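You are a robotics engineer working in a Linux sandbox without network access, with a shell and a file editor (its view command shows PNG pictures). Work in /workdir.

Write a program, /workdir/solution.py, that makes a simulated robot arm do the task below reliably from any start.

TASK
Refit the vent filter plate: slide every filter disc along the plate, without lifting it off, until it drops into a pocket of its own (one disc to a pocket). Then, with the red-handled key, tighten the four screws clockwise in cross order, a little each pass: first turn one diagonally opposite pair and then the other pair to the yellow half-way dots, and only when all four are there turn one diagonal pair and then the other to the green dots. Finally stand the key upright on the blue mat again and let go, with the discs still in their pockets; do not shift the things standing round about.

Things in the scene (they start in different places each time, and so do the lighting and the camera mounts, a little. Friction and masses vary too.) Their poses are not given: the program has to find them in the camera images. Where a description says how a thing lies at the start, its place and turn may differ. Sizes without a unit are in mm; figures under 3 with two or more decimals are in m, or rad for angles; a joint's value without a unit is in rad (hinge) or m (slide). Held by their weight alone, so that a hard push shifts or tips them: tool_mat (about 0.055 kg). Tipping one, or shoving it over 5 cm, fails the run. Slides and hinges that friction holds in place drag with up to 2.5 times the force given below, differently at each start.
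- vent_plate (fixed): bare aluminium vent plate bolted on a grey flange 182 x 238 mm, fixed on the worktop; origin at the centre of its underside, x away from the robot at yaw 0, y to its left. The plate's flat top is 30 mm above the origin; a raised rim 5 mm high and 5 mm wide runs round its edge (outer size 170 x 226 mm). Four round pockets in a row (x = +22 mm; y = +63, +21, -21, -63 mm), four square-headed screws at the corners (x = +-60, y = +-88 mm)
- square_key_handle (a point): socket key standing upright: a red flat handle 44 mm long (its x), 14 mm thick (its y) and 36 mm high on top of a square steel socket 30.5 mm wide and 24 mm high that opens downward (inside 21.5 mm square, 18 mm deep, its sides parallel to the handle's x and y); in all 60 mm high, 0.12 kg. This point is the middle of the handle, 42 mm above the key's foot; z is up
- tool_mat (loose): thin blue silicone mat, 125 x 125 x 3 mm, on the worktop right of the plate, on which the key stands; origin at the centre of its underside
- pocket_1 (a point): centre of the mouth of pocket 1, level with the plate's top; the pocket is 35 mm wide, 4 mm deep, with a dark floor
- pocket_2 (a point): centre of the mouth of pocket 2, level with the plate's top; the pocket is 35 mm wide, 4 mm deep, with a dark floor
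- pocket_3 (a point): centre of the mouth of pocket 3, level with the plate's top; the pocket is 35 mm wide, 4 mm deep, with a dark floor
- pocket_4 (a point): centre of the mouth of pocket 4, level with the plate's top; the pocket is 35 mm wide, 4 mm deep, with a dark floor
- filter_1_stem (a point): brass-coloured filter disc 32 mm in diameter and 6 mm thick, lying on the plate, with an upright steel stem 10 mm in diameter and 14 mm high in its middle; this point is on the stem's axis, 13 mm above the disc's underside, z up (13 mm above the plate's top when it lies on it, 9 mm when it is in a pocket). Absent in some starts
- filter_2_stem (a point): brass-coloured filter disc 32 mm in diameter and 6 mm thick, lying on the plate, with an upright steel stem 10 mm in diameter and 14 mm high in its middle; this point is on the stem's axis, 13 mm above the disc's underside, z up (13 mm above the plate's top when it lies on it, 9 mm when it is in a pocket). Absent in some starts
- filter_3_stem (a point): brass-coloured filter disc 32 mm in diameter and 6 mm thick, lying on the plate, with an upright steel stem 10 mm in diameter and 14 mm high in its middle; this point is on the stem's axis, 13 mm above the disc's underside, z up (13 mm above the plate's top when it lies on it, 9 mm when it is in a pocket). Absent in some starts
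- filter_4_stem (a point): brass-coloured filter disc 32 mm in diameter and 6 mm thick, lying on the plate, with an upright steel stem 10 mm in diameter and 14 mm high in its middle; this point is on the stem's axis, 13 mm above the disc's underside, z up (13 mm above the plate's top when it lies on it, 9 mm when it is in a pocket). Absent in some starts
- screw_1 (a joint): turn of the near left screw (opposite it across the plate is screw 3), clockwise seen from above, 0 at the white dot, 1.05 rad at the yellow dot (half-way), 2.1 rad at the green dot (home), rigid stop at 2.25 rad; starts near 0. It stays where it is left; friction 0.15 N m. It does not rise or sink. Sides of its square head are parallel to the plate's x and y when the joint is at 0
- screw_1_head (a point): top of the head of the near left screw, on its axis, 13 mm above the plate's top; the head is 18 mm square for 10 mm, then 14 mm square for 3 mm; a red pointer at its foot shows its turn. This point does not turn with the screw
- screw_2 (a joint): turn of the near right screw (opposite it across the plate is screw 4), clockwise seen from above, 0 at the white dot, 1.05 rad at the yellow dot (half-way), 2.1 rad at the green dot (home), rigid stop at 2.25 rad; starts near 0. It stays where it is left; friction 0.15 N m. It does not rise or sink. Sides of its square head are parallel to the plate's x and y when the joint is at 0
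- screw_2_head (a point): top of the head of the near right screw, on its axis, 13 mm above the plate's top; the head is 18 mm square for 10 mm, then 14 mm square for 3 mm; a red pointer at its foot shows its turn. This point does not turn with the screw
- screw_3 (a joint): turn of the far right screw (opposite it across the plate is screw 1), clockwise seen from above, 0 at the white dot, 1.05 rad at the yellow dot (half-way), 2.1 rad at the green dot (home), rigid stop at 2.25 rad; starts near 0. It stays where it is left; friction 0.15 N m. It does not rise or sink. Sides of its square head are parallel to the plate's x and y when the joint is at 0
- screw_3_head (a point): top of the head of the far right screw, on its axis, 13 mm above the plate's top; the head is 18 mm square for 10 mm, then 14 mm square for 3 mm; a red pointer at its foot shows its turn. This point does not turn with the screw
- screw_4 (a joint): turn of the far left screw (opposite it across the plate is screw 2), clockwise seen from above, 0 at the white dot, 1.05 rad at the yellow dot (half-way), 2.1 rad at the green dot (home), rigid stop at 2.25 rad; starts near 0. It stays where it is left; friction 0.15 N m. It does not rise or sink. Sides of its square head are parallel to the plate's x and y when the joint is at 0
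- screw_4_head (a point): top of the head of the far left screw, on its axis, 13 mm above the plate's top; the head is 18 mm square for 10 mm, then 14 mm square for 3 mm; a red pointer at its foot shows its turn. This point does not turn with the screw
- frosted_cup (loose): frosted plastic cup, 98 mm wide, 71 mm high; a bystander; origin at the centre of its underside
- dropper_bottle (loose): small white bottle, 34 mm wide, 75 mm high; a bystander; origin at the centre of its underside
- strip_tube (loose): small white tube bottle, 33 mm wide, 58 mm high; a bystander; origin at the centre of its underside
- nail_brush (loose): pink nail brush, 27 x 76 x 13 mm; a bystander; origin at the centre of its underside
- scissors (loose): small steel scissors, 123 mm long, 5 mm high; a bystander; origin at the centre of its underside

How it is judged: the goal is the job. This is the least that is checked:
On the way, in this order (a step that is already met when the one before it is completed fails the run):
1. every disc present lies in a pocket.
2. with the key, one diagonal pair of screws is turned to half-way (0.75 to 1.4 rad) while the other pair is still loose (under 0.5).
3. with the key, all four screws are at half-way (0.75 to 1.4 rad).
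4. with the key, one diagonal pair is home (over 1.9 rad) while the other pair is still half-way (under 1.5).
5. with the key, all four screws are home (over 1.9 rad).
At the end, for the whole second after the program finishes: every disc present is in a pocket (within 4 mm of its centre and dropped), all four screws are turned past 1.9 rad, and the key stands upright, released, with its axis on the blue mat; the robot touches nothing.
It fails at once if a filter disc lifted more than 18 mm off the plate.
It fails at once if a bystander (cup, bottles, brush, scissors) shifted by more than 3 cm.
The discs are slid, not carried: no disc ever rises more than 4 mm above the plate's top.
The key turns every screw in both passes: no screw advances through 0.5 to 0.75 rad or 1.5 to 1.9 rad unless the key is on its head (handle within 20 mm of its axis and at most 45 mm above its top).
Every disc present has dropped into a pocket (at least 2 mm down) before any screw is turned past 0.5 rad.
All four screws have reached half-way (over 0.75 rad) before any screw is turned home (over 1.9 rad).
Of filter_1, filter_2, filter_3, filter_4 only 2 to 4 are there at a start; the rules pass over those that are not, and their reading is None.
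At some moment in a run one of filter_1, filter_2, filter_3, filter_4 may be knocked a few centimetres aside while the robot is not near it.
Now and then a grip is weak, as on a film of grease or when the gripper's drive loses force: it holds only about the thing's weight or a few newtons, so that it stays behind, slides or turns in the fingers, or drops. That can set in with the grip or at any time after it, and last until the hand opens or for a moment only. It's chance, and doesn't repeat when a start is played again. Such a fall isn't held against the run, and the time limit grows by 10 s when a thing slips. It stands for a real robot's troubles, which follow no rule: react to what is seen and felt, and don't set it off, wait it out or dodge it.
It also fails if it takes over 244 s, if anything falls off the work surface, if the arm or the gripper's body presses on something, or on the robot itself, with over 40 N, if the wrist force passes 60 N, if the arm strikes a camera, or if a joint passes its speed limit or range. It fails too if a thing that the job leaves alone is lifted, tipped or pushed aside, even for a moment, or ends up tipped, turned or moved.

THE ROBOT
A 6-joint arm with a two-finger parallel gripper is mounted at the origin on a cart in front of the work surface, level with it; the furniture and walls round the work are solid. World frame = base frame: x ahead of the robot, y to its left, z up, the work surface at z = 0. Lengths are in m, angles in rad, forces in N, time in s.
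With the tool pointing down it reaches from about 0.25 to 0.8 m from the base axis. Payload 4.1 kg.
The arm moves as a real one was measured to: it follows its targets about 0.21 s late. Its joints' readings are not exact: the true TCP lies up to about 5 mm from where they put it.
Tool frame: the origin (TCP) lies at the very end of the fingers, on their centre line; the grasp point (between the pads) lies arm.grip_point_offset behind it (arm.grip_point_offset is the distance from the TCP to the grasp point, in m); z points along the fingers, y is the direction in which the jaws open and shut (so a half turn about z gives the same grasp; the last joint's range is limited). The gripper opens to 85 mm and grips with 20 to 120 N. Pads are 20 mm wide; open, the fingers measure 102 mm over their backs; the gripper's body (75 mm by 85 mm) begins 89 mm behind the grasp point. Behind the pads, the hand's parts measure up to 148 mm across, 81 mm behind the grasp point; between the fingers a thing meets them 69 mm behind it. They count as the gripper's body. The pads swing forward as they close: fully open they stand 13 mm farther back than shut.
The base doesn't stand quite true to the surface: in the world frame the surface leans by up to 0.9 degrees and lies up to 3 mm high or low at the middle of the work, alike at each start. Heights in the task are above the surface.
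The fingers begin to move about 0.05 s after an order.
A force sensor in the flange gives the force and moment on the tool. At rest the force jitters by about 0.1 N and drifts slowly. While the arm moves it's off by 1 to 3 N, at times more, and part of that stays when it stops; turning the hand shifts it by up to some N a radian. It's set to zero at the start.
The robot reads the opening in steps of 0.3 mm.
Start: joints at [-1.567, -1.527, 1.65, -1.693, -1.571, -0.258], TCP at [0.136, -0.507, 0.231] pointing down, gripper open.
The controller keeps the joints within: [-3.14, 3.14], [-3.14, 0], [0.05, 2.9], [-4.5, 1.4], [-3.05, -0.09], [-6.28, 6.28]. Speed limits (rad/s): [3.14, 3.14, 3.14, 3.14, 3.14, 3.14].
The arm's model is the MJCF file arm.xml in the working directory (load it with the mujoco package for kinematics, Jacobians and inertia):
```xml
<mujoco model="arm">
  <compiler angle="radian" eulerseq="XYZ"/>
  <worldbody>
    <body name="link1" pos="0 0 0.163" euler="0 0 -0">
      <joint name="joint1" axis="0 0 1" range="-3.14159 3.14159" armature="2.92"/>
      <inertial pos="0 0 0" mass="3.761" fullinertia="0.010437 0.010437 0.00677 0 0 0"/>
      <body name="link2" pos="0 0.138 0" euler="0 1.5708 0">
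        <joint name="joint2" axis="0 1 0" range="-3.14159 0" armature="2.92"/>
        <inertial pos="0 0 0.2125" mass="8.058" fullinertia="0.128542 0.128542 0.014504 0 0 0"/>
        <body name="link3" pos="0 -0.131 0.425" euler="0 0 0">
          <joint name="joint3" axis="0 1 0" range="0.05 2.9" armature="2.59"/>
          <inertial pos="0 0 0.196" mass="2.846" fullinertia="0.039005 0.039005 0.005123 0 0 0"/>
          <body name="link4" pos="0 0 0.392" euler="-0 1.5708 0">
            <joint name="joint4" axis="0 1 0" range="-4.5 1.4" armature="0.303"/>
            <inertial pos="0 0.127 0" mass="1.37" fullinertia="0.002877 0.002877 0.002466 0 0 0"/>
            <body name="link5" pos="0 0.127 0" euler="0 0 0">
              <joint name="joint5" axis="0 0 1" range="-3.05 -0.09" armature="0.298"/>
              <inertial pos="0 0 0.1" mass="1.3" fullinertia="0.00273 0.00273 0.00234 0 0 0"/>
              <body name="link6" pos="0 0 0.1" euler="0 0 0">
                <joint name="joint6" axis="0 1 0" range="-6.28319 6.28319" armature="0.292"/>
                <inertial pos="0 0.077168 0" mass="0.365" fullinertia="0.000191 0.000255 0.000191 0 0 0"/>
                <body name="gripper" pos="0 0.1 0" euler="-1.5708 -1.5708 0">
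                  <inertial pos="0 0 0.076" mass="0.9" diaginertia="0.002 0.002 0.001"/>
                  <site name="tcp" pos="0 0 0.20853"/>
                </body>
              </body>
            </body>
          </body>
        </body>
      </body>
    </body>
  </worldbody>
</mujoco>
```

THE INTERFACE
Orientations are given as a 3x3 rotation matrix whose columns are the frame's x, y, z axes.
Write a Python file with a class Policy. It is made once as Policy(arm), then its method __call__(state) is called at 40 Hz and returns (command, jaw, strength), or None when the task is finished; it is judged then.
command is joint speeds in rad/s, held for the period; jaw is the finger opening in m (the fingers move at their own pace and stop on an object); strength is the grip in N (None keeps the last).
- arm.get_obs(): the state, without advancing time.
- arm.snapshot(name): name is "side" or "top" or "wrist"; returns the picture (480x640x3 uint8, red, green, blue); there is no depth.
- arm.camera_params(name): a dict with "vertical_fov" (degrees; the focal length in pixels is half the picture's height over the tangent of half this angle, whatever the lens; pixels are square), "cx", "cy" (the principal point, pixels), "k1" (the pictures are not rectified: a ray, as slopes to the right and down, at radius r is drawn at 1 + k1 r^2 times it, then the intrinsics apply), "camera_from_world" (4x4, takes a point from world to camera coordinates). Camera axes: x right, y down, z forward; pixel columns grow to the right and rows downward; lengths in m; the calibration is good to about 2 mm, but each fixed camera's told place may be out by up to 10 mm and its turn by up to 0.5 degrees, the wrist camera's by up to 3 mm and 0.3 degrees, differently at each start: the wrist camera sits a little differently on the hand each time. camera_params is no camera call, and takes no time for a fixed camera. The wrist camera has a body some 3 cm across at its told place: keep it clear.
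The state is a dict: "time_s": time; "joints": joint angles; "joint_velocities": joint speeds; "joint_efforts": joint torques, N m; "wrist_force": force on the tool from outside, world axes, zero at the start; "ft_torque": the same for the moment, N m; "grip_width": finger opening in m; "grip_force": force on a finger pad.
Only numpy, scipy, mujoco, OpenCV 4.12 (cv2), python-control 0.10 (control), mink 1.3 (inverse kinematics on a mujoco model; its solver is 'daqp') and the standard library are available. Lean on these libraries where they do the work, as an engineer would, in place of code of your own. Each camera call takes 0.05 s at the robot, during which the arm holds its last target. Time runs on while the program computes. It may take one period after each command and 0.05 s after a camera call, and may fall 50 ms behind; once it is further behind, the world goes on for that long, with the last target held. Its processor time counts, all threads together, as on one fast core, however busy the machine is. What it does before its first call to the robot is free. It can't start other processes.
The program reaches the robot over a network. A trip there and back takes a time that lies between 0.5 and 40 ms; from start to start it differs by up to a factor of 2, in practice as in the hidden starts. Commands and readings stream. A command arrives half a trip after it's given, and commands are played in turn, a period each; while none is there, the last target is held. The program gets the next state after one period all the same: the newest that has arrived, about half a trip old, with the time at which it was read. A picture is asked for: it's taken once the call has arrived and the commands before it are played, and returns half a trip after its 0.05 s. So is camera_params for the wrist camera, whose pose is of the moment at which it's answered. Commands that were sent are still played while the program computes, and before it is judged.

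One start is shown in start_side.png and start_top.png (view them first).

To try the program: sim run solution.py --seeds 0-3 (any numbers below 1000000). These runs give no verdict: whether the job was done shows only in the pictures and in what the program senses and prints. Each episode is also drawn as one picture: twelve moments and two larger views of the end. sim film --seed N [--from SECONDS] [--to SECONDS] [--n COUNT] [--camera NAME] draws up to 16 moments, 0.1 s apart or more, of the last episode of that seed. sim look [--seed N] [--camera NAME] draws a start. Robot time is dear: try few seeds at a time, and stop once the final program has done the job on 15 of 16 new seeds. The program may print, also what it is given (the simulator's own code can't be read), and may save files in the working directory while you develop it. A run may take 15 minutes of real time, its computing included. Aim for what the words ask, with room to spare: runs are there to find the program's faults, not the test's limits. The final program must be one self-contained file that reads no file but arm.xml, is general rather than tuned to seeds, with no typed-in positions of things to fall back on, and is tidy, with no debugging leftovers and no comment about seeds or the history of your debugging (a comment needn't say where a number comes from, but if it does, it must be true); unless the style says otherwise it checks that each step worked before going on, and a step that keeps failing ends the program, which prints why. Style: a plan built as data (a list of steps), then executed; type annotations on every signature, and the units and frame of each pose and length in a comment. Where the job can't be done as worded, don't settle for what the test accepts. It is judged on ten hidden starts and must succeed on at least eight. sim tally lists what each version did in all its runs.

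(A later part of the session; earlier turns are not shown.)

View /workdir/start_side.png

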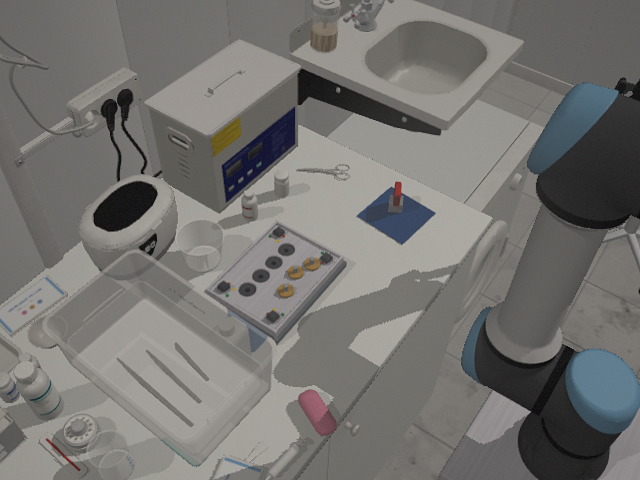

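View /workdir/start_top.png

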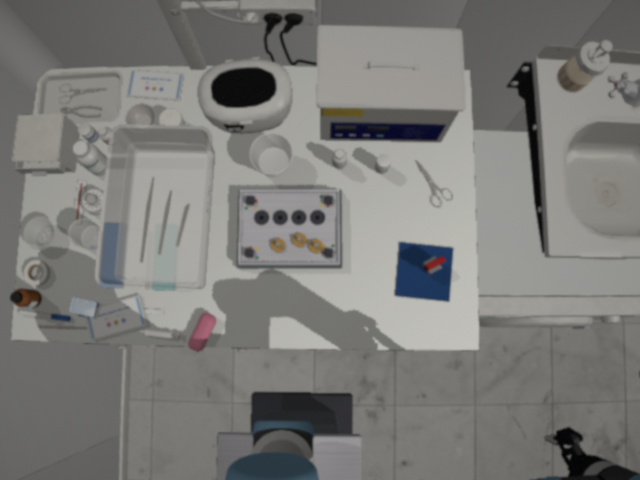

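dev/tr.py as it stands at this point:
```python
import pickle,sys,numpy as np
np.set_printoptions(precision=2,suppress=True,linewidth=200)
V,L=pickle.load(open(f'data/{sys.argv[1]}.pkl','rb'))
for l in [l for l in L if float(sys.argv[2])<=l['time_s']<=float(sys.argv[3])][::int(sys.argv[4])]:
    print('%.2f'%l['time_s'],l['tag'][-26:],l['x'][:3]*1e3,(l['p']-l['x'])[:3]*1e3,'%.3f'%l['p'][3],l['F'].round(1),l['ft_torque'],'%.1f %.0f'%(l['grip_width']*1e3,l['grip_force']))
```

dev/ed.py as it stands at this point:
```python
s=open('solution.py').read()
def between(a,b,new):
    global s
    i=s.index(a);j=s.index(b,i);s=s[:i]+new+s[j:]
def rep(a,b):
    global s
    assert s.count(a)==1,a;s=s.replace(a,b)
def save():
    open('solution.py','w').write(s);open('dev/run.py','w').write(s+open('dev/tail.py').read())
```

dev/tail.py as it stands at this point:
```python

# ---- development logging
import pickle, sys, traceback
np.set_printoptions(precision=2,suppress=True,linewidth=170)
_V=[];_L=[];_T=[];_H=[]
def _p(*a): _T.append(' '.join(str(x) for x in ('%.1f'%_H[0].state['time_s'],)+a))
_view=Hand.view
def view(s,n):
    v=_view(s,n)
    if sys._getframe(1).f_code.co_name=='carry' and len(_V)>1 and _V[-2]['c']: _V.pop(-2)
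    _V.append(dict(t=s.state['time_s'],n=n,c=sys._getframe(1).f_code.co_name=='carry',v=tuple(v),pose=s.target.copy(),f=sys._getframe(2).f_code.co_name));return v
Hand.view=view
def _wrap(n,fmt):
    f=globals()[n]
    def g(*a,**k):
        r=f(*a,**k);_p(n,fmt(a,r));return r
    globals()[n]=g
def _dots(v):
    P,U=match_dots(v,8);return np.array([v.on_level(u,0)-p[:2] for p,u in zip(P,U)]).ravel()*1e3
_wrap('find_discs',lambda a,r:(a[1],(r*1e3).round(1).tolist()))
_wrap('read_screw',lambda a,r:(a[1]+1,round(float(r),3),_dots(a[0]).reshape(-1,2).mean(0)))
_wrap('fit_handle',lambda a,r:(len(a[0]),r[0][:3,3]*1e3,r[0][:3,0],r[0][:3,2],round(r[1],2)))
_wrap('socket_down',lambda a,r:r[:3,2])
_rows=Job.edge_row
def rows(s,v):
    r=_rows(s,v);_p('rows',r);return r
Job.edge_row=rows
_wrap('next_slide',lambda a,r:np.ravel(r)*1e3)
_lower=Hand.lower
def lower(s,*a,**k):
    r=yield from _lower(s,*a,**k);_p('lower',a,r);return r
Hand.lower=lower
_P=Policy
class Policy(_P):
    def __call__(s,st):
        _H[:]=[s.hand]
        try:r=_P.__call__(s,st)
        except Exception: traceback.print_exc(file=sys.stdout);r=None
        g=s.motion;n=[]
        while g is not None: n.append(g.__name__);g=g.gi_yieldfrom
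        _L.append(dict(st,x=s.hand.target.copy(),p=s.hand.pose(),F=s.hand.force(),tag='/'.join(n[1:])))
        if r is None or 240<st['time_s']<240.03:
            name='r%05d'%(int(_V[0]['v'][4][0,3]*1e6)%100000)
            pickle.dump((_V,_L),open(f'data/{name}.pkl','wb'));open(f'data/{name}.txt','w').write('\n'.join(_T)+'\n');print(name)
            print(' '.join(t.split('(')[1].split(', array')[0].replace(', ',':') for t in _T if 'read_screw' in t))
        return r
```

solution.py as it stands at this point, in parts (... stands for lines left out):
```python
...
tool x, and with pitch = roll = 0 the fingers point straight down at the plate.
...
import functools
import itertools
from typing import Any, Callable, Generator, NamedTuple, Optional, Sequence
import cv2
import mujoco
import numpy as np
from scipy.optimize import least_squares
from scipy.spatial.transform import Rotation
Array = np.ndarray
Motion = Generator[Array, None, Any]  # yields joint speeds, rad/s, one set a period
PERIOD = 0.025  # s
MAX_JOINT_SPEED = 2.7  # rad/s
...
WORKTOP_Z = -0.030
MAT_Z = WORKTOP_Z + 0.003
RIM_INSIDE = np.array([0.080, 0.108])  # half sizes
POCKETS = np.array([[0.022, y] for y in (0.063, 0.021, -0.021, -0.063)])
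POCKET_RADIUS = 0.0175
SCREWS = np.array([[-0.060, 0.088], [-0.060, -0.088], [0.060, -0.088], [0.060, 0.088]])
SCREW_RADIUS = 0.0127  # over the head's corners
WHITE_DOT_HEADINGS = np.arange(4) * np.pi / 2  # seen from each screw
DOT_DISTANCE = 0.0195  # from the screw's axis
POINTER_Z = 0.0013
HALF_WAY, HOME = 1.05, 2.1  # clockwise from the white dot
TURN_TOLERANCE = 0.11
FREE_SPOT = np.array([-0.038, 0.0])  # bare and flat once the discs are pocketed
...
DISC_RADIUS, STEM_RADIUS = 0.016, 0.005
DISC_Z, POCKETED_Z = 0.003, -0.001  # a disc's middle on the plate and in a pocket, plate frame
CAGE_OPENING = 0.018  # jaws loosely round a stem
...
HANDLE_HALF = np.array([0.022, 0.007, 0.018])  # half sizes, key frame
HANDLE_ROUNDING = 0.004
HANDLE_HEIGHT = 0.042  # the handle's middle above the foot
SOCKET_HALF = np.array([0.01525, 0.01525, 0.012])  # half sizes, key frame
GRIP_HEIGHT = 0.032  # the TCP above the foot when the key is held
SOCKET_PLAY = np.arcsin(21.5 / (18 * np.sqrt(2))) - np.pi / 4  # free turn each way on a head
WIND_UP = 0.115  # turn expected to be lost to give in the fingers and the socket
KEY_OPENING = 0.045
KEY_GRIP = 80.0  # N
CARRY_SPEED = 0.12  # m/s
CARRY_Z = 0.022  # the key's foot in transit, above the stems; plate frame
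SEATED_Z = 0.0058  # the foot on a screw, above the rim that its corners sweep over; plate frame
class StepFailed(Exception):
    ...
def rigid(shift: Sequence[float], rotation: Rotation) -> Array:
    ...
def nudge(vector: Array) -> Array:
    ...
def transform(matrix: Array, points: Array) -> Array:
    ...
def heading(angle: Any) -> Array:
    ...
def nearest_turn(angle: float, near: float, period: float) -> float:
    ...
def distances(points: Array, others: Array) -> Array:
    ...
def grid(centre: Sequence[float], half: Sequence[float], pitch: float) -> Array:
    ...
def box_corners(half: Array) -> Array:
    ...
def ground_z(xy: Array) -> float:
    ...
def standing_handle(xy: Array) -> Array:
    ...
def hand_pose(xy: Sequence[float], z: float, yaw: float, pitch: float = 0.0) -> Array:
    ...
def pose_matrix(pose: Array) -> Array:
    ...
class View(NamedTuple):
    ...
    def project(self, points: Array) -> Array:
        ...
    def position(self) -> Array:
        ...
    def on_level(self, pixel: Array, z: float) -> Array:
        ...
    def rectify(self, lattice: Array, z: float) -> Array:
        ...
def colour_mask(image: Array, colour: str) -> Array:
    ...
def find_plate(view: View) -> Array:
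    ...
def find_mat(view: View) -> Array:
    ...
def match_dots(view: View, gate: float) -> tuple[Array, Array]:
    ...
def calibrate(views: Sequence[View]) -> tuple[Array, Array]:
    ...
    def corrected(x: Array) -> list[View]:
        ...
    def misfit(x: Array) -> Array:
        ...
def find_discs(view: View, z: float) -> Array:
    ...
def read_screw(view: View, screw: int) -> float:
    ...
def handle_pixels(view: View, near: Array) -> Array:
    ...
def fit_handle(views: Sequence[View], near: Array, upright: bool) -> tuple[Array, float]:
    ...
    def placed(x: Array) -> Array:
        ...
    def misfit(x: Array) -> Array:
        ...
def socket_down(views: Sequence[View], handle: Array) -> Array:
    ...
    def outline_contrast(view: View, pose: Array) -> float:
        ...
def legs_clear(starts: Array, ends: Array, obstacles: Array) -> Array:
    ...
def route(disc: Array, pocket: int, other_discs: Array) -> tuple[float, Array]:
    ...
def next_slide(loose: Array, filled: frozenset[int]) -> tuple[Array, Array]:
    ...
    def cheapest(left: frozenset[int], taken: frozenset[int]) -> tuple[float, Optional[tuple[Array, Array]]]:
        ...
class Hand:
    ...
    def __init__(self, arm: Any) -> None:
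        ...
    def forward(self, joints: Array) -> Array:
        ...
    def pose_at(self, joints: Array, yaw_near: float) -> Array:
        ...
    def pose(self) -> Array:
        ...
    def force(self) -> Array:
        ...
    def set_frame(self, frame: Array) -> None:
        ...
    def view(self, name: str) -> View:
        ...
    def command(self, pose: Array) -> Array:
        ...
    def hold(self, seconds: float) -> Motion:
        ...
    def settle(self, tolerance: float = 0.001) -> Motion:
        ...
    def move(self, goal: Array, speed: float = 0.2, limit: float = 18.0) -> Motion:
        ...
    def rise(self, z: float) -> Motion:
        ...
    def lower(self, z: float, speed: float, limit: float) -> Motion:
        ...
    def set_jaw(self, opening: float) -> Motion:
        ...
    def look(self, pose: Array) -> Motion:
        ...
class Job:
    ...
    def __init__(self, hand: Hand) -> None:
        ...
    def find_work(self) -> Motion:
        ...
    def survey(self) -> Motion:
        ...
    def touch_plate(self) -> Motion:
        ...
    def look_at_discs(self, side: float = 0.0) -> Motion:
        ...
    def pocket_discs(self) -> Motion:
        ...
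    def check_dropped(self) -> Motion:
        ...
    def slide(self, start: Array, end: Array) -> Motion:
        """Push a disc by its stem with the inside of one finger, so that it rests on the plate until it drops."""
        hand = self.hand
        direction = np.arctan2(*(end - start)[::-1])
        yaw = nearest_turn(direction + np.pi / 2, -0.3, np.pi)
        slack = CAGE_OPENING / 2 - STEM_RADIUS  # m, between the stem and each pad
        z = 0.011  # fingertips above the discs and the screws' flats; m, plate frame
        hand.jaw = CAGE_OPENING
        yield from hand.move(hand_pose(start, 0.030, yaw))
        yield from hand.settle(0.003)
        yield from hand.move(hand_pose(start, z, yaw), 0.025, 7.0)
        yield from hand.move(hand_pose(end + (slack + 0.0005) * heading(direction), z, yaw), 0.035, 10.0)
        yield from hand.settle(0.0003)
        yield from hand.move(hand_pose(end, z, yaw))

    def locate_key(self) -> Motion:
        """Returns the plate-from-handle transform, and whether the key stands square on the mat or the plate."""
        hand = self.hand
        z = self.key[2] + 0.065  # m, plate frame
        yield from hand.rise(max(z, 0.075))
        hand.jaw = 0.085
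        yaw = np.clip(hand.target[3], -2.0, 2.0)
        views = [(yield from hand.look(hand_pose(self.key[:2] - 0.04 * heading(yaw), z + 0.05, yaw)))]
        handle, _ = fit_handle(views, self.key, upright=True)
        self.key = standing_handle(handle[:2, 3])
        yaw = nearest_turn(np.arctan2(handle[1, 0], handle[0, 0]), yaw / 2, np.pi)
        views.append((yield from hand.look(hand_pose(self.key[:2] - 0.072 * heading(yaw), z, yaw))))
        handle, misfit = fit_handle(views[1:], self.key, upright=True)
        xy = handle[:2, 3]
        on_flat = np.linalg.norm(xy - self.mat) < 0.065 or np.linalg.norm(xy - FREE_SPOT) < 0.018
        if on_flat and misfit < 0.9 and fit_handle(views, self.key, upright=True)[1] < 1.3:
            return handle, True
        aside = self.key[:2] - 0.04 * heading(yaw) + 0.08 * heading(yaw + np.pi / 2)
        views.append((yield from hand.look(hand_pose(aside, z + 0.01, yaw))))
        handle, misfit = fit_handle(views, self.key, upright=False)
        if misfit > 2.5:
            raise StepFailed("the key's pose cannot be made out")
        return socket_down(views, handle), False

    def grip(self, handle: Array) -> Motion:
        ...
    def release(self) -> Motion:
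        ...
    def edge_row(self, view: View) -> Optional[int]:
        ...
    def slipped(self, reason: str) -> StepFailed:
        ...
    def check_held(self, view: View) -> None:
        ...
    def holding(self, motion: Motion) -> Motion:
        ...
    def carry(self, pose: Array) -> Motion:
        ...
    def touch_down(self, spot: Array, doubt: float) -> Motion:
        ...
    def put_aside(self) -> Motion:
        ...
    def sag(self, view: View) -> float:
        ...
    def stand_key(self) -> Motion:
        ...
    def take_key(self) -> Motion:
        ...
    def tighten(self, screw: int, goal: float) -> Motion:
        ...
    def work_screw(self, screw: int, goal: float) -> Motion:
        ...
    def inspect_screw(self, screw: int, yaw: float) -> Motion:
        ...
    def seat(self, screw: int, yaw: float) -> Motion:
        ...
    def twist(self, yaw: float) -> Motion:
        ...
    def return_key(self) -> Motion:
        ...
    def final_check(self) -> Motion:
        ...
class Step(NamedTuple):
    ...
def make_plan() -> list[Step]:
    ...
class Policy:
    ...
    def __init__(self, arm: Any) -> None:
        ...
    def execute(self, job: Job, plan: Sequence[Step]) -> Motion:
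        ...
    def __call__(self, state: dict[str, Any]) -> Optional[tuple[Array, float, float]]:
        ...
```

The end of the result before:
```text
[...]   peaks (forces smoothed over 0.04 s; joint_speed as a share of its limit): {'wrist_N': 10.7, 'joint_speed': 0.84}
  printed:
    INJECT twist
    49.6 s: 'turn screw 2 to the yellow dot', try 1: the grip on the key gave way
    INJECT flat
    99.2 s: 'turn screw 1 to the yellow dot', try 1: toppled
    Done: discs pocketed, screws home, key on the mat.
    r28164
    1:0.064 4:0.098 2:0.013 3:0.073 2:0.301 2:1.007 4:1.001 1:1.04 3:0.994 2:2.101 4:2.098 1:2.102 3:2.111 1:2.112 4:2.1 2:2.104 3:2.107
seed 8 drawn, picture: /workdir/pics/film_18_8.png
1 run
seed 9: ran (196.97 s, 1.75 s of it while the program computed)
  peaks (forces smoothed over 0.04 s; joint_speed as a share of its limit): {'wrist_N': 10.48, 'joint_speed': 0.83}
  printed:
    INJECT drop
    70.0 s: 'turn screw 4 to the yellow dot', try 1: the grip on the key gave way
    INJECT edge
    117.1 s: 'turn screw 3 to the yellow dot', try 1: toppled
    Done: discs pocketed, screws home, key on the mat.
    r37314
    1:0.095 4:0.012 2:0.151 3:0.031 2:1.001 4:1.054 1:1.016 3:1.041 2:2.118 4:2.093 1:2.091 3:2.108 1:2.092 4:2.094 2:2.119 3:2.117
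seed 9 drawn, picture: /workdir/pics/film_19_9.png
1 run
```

```bash
cd /workdir; for r in r28164 r37314; do grep -E "fit_h|socket_d|2\.5\)" data/$r.txt; echo; done; sim film --seed 8 --from 99 --to 118 --n 12 --camera side;  sim film --seed 9 --from 69 --to 140 --n 16 --camera wrist
```

```text
34.7 fit_handle (1, array([-115.72, -276.8 ,   15.  ]), array([0.37, 0.93, 0.  ]), array([0., 0., 1.]), 0.3)
36.3 fit_handle (1, array([-115.21, -275.88,   15.  ]), array([0.38, 0.93, 0.  ]), array([0., 0., 1.]), 0.86)
36.3 fit_handle (2, array([-115.48, -276.33,   15.  ]), array([0.37, 0.93, 0.  ]), array([0., 0., 1.]), 0.78)
44.5 lower (0.029, 0.006, 2.5) 0.03261235932093833
51.4 fit_handle (1, array([-32.77,   4.01,  42.  ]), array([1.  , 0.04, 0.  ]), array([0., 0., 1.]), 3.6)
52.7 fit_handle (1, array([-32.68,  15.96,  42.  ]), array([0.95, 0.32, 0.  ]), array([0., 0., 1.]), 8.48)
53.9 fit_handle (3, array([-33.72,  16.5 ,  11.13]), array([ 0.98, -0.18, -0.01]), array([-0.17, -0.96,  0.23]), 0.3)
53.9 socket_down [ 0.17  0.96 -0.23]
61.9 lower (0.029, 0.012, 2.5) 0.040166318229826574
64.4 fit_handle (1, array([-37.56,  -5.44,  42.  ]), array([ 1., -0., -0.]), array([ 0., -0.,  1.]), 0.48)
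66.2 fit_handle (1, array([-37.17,  -5.68,  42.  ]), array([ 1., -0., -0.]), array([ 0., -0.,  1.]), 0.53)
66.2 fit_handle (2, array([-37.32,  -5.58,  42.  ]), array([ 1., -0., -0.]), array([ 0., -0.,  1.]), 0.56)
71.7 lower (0.029, 0.006, 2.5) 0.03246021725068083
94.3 lower (0.02946021725068083, 0.006, 2.5) 0.032474341219047805
101.8 fit_handle (1, array([-37.72, -20.48,  42.  ]), array([0.96, 0.28, 0.  ]), array([0., 0., 1.]), 0.34)
102.9 fit_handle (1, array([-37.54, -20.28,  42.  ]), array([0.96, 0.3 , 0.  ]), array([0., 0., 1.]), 0.52)
104.1 fit_handle (3, array([-37.76, -20.24,  42.06]), array([ 0.96,  0.29, -0.02]), array([0.02, 0.  , 1.  ]), 0.42)
104.1 socket_down [0.02 0.   1.  ]
110.7 lower (0.029, 0.012, 2.5) 0.032659940657909045
113.0 fit_handle (1, array([-37.24,  -0.99,  42.  ]), array([0.96, 0.28, 0.  ]), array([0., 0., 1.]), 0.19)
114.1 fit_handle (1, array([-36.89,  -0.75,  42.  ]), array([0.95, 0.3 , 0.  ]), array([0., 0., 1.]), 0.55)
114.1 fit_handle (2, array([-37.07,  -0.86,  42.  ]), array([0.96, 0.29, 0.  ]), array([0., 0., 1.]), 0.46)
119.5 lower (0.029, 0.006, 2.5) 0.032459018433733604
179.2 lower (0.002459018433733604, 0.0075, 2.5) 0.005305993247073862
181.5 fit_handle (1, array([-116.61, -256.68,   15.  ]), array([-0.51, -0.86, -0.  ]), array([ 0., -0.,  1.]), 0.29)
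182.6 fit_handle (1, array([-116.92, -256.81,   15.  ]), array([-0.5 , -0.87, -0.  ]), array([ 0., -0.,  1.]), 0.82)
182.6 fit_handle (2, array([-116.76, -256.73,   15.  ]), array([0.5 , 0.86, 0.  ]), array([0., 0., 1.]), 0.58)

50.8 fit_handle (1, array([-156.96, -251.45,   15.  ]), array([0.92, 0.38, 0.  ]), array([0., 0., 1.]), 1.53)
52.1 fit_handle (1, array([-155.93, -250.39,   15.  ]), array([0.92, 0.4 , 0.  ]), array([0., 0., 1.]), 0.31)
52.1 fit_handle (2, array([-156.09, -250.58,   15.  ]), array([0.92, 0.4 , 0.  ]), array([0., 0., 1.]), 1.02)
60.2 lower (0.029, 0.006, 2.5) 0.0326152706952433
71.7 fit_handle (1, array([-28.83,  64.81,  42.  ]), array([0.52, 0.86, 0.  ]), array([0., 0., 1.]), 6.41)
73.0 fit_handle (1, array([-33.65,  69.81,  42.  ]), array([0.46, 0.89, 0.  ]), array([0., 0., 1.]), 8.39)
74.2 fit_handle (3, array([-33.42,  68.69,  11.48]), array([ 0.84,  0.55, -0.  ]), array([ 0.53, -0.81,  0.24]), 0.46)
74.2 socket_down [-0.53  0.81 -0.24]
82.4 lower (0.029, 0.012, 2.5) 0.03968215299393972
84.9 fit_handle (1, array([-37.52,  -5.09,  42.  ]), array([1.  , 0.01, 0.  ]), array([0., 0., 1.]), 0.88)
86.7 fit_handle (1, array([-37.01,  -5.3 ,  42.  ]), array([ 1., -0., -0.]), array([ 0., -0.,  1.]), 0.46)
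86.7 fit_handle (2, array([-37.2 ,  -5.24,  42.  ]), array([1., 0., 0.]), array([0., 0., 1.]), 0.74)
92.2 lower (0.029, 0.006, 2.5) 0.03245701803341916
112.8 lower (0.02945701803341916, 0.006, 2.5) 0.03247670955877606
119.6 fit_handle (1, array([-38.13, -38.16,  42.  ]), array([0.17, 0.99, 0.  ]), array([0., 0., 1.]), 2.59)
120.8 fit_handle (1, array([-38.31, -36.68,  42.  ]), array([0.16, 0.99, 0.  ]), array([0., 0., 1.]), 0.36)
122.0 fit_handle (3, array([-37.58, -38.39,  41.98]), array([-0.18, -0.97,  0.15]), array([-0.05,  0.16,  0.99]), 1.1)
122.0 socket_down [-0.05  0.16  0.99]
128.7 lower (0.029, 0.012, 2.5) 0.033846437193332364
131.0 fit_handle (1, array([-36.39,   4.99,  42.  ]), array([-0.16, -0.99, -0.  ]), array([ 0., -0.,  1.]), 0.69)
132.1 fit_handle (1, array([-36.52,   5.65,  42.  ]), array([0.15, 0.99, 0.  ]), array([0., 0., 1.]), 0.32)
132.1 fit_handle (2, array([-36.48,   5.47,  42.  ]), array([0.15, 0.99, 0.  ]), array([0., 0., 1.]), 0.57)
137.5 lower (0.029, 0.006, 2.5) 0.03244515011353081
187.4 lower (0.002445150113530809, 0.0075, 2.5) 0.005288163564930309
189.7 fit_handle (1, array([-148.36, -226.49,   15.  ]), array([0.51, 0.86, 0.  ]), array([0., 0., 1.]), 1.06)
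190.8 fit_handle (1, array([-148.52, -226.47,   15.  ]), array([0.5 , 0.87, 0.  ]), array([0., 0., 1.]), 0.38)
190.8 fit_handle (2, array([-148.48, -226.47,   15.  ]), array([-0.5 , -0.86, -0.  ]), array([ 0., -0.,  1.]), 0.73)

picture: /workdir/pics/part_0_8.png
picture: /workdir/pics/part_1_9.png
```

```bash
cd /workdir; sim film --seed 8 --from 49 --to 52 --n 12 --camera wrist; python dev/tr.py r28164 49.4 51.4 4
```

View /workdir/pics/part_1_9.png

View /workdir/pics/part_2_8.png

```text
picture: /workdir/pics/part_2_8.png
49.41 tighten [-60.   -88.    38.41] [-0.06  0.13 -0.13] -0.522 [ 4.3  0.1 -1.4] [ 0.06 -0.02  0.27] 9.5 82
49.51 tighten [-60.   -88.    38.41] [-0.05  0.13 -0.13] -0.606 [ 3.5 -0.8 -1.1] [ 0.08 -0.02  0.28] 9.5 82
49.61 tighten [-60.17 -87.76  41.49] [ 0.12 -0.14 -3.22] -0.693 [ 2.9 -0.7 -0.7] [ 0.08  0.05 -0.05] 21.4 0
49.71 tighten [-60.17 -87.76  55.31] [  0.14  -0.02 -16.36] -0.715 [ 4.7 -0.8 -5.7] [ 0.06 -0.4   0.25] 10.2 75
49.81 tighten [-60.17 -87.76  75.11] [ -0.21   0.24 -31.58] -0.686 [ 4.2 -1.2 -3.5] [ 0.01 -0.3   0.  ] 9.8 76
49.91 tighten [-60.17 -87.76  94.02] [ -0.08   0.03 -38.69] -0.666 [ 3.5 -1.2 -2.7] [-0.03 -0.   -0.05] 9.8 76
50.01 tighten [-60.17 -87.76 105.47] [  0.18  -0.18 -33.94] -0.656 [ 3.6 -1.  -2.3] [-0.03 -0.   -0.05] 9.8 76
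50.11 tighten [-60.17 -87.76 107.  ] [  0.36  -0.32 -19.53] -0.652 [ 3.3 -1.1 -1.3] [-0.02 -0.01 -0.04] 9.8 76
50.21 tighten [-60.17 -87.76 107.  ] [ 0.34 -0.29 -8.75] -0.651 [ 2.8 -1.6 -0.2] [-0.02  0.   -0.05] 9.8 76
50.31 tighten [-60.93 -87.18 108.19] [ 0.93 -0.72 -4.84] -0.650 [ 3.1 -0.6 -0.9] [-0.02  0.   -0.05] 9.8 76
50.41 tighten [-66.59 -82.88 117.08] [  6.31  -4.8  -11.34] -0.650 [ 3.4 -0.9 -0.3] [-0.04 -0.03 -0.05] 19.3 0
50.51 tighten [-75.8  -75.89 131.53] [ 13.55 -10.32 -22.11] -0.650 [ 4.  -1.3 -0.4] [-0.06 -0.05 -0.05] 34.2 0
50.61 tighten [-85.12 -68.82 146.15] [ 17.9  -13.65 -28.57] -0.649 [ 3.2 -1.1 -1.3] [-0.04 -0.04 -0.05] 49.5 0
50.71 tighten [-91.07 -64.29 155.5 ] [ 16.57 -12.65 -25.95] -0.649 [ 3.2 -0.4  0.5] [-0.03  0.01 -0.05] 64.4 0
50.81 tighten [-92.03 -63.57 157.  ] [ 10.04  -7.68 -15.21] -0.649 [ 2.9 -0.8  0.6] [ 0.01  0.06 -0.05] 79.3 0
50.91 tighten [-92.03 -63.57 157.  ] [ 4.75 -3.63 -6.72] -0.649 [ 2.6 -1.   0.2] [ 0.01  0.06 -0.05] 85.1 0
51.01 tighten [-92.03 -63.57 157.  ] [ 2.04 -1.55 -2.71] -0.649 [ 2.9 -1.  -0.2] [-0.02  0.04 -0.05] 85.1 0
51.11 tighten [-92.03 -63.57 157.  ] [ 0.84 -0.63 -1.06] -0.649 [ 3.1 -1.  -0.2] [-0.02  0.02 -0.05] 85.1 0
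51.21 tighten [-92.03 -63.57 157.  ] [ 0.33 -0.25 -0.41] -0.649 [ 3.1 -1.1 -0.6] [-0.02  0.01 -0.05] 85.1 0
51.31 tighten [-92.03 -63.57 157.  ] [ 0.14 -0.1  -0.16] -0.649 [ 3.4 -1.  -0.3] [-0.03  0.01 -0.04] 85.1 0
```

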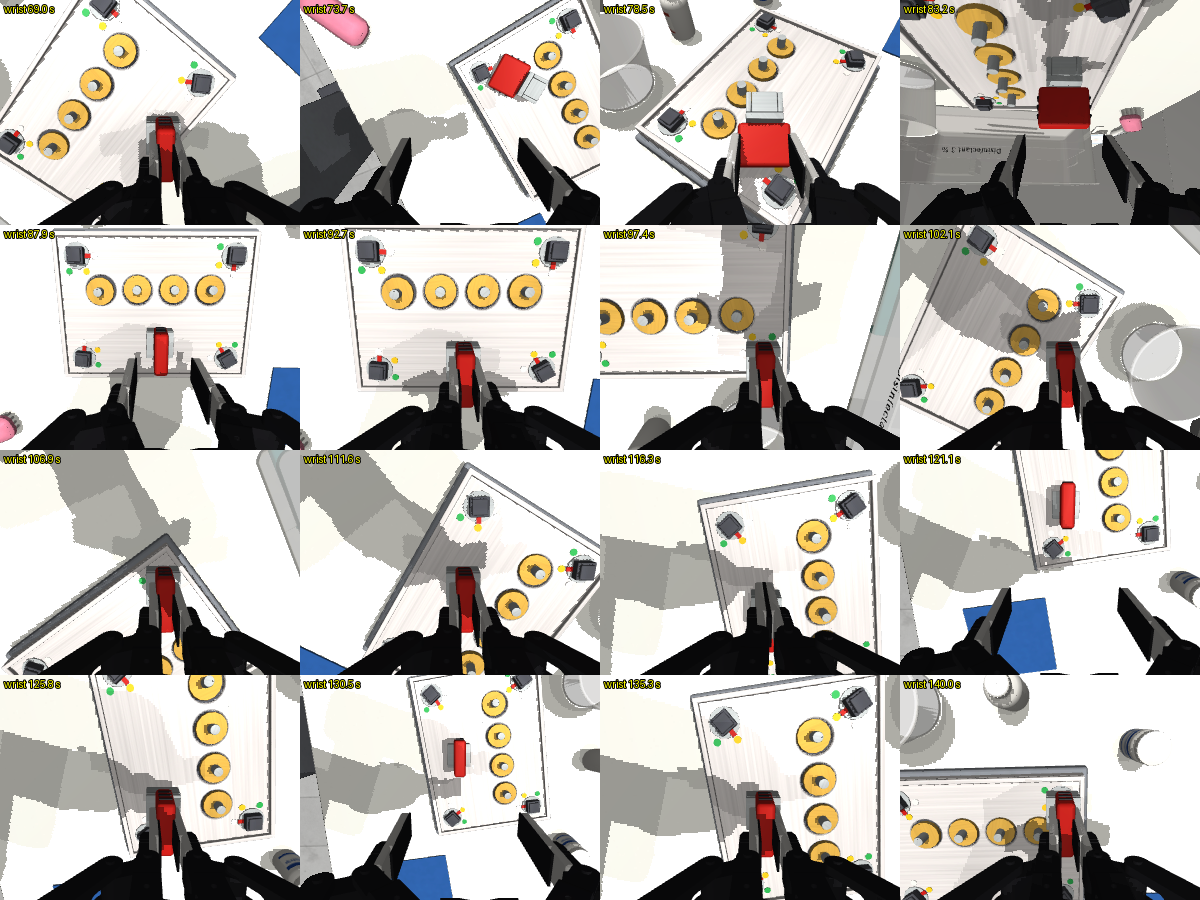

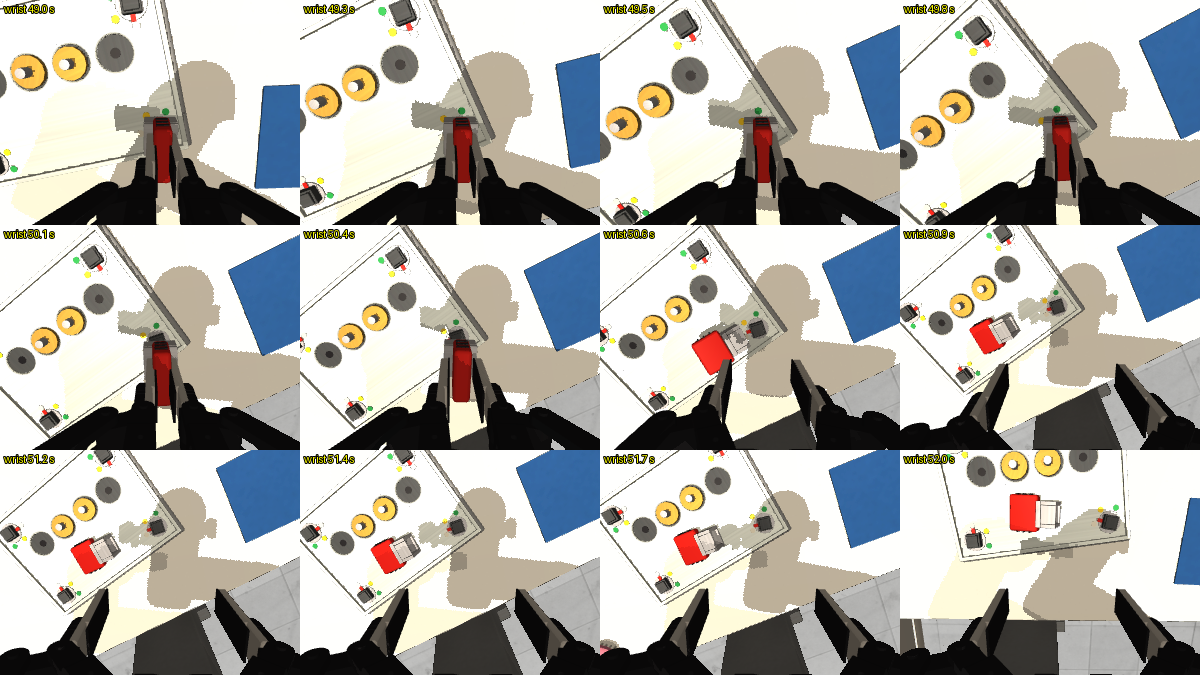

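```bash
cd /workdir; cat > dev/e4.py <<'E'
from ed import *
rep("misfit < 0.9 and fit_handle(views, self.key, upright=True)[1] < 1.3","misfit < 1.7 and fit_handle(views, self.key, upright=True)[1] < 2.0")
rep("""        views = [(yield from hand.look(hand_pose(self.key[:2] - 0.04 * heading(yaw), z + 0.05, yaw)))]
        handle, _ = fit_handle(views, self.key, upright=True)
""","""        views = [(yield from hand.look(hand_pose(self.key[:2] - 0.04 * heading(yaw), z + 0.05, yaw)))]
        try:
            handle, _ = fit_handle(views, self.key, upright=True)
        except StepFailed:  # it has tumbled away: take a wider view
            views = [(yield from hand.look(hand_pose(self.key[:2] - 0.04 * heading(yaw), z + 0.22, yaw)))]
            handle, _ = fit_handle(views, self.key, upright=True)
""")
rep("""        z = 0.011  # fingertips above the discs and the screws' flats; m, plate frame
""","""        z = 0.014 if distances(start, SCREWS).min() < 0.031 else 0.011  # over a screw, or the discs; m, plate frame
""")
t=open('dev/tail.py').read()
t=t.replace("            print(' '.join(t.split","""            D=[np.array(eval(t.split(' ',2)[2])[1]) for t in _T if 'find_discs (0.003' in t];T=[t.split()[0] for t in _T if 'find_discs (0.003' in t]
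            print('discs',len(D[0]),'slides',sum('next_slide' in t for t in _T),'moved',[(t,p.tolist()) for t,a,b in zip(T[1:],D,D[1:]) if len(a) for p in b if min(distances(p,a).min(),distances(p,POCKETS*1e3).min())>4])
            print(' '.join(t.split""")
open('dev/tail.py','w').write(t)
save()
E
python dev/e4.py
cat > dev/inj2.py <<'E'

_n=[0];_tw=Job.twist;_tk=Job.take_key
def twist(s,yaw):
    _n[0]+=1
    yield from _tw(s,yaw)
    if _n[0]==2:
        h=s.hand;print('INJECT left on screw')
        yield from h.move(h.target+[0,0,0,.24,0,0]);h.jaw=.016;yield from h.hold(1)
Job.twist=twist
def take_key(s):
    if not _n[0] and not hasattr(s,'inj'):
        s.inj=1;h=s.hand;d=s.discs[s.discs[:,1].argmin()];d=POCKETS[distances(d,POCKETS).argmin()];h.jaw=.02;print('INJECT disc out')
        yield from h.look(hand_pose(d,.03,0));yield from h.look(hand_pose(d,.005,0));yield from h.set_jaw(0);yield from h.look(hand_pose(d,.012,0))
        yield from h.look(hand_pose([.058,-.045],.012,0));yield from h.set_jaw(.02)
    yield from _tk(s)
Job.take_key=take_key
E
cat dev/run.py dev/inj2.py > dev/i3.py; sim run dev/i3.py --seeds 3; grep -E "fit_h|socket_d|2\.5\)|next" data/r28207.txt
```

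```text
seed 3: stopped at 198.58 s: the program stopped with an error, or used up its computing time (198.58 s, 1.0 s of it while the program computed)
  peaks (forces smoothed over 0.04 s; joint_speed as a share of its limit): {'wrist_N': 11.06, 'joint_speed': 0.73}
  printed:
    Traceback (most recent call last):
      File "/workdir/dev/i3.py", line 964, in __call__
        pickle.dump((_V,_L),open(f'data/{name}.pkl','wb'));open(f'data/{name}.txt','w').write('\n'.join(_T)+'\n');print(name)
        ~~~~~~~~~~~^^^^^^^^^^^^^^^^^^^^^^^^^^^^^^^^^^^^^^^
    OSError: [Errno 27] File too large
    INJECT disc out
    81.2 s: 'turn screw 4 to the yellow dot', try 1: the grip on the key gave way
    88.6 s: 'turn screw 4 to the yellow dot', try 2: the grip on the key gave way
    INJECT left on screw
    111.4 s: 'turn screw 4 to the yellow dot', try 3: the grip on the key gave way
    Done: discs pocketed, screws home, key on the mat.
seed 3 drawn, picture: /workdir/pics/film_20_3.png
1 run
grep: data/r28207.txt: No such file or directory
```

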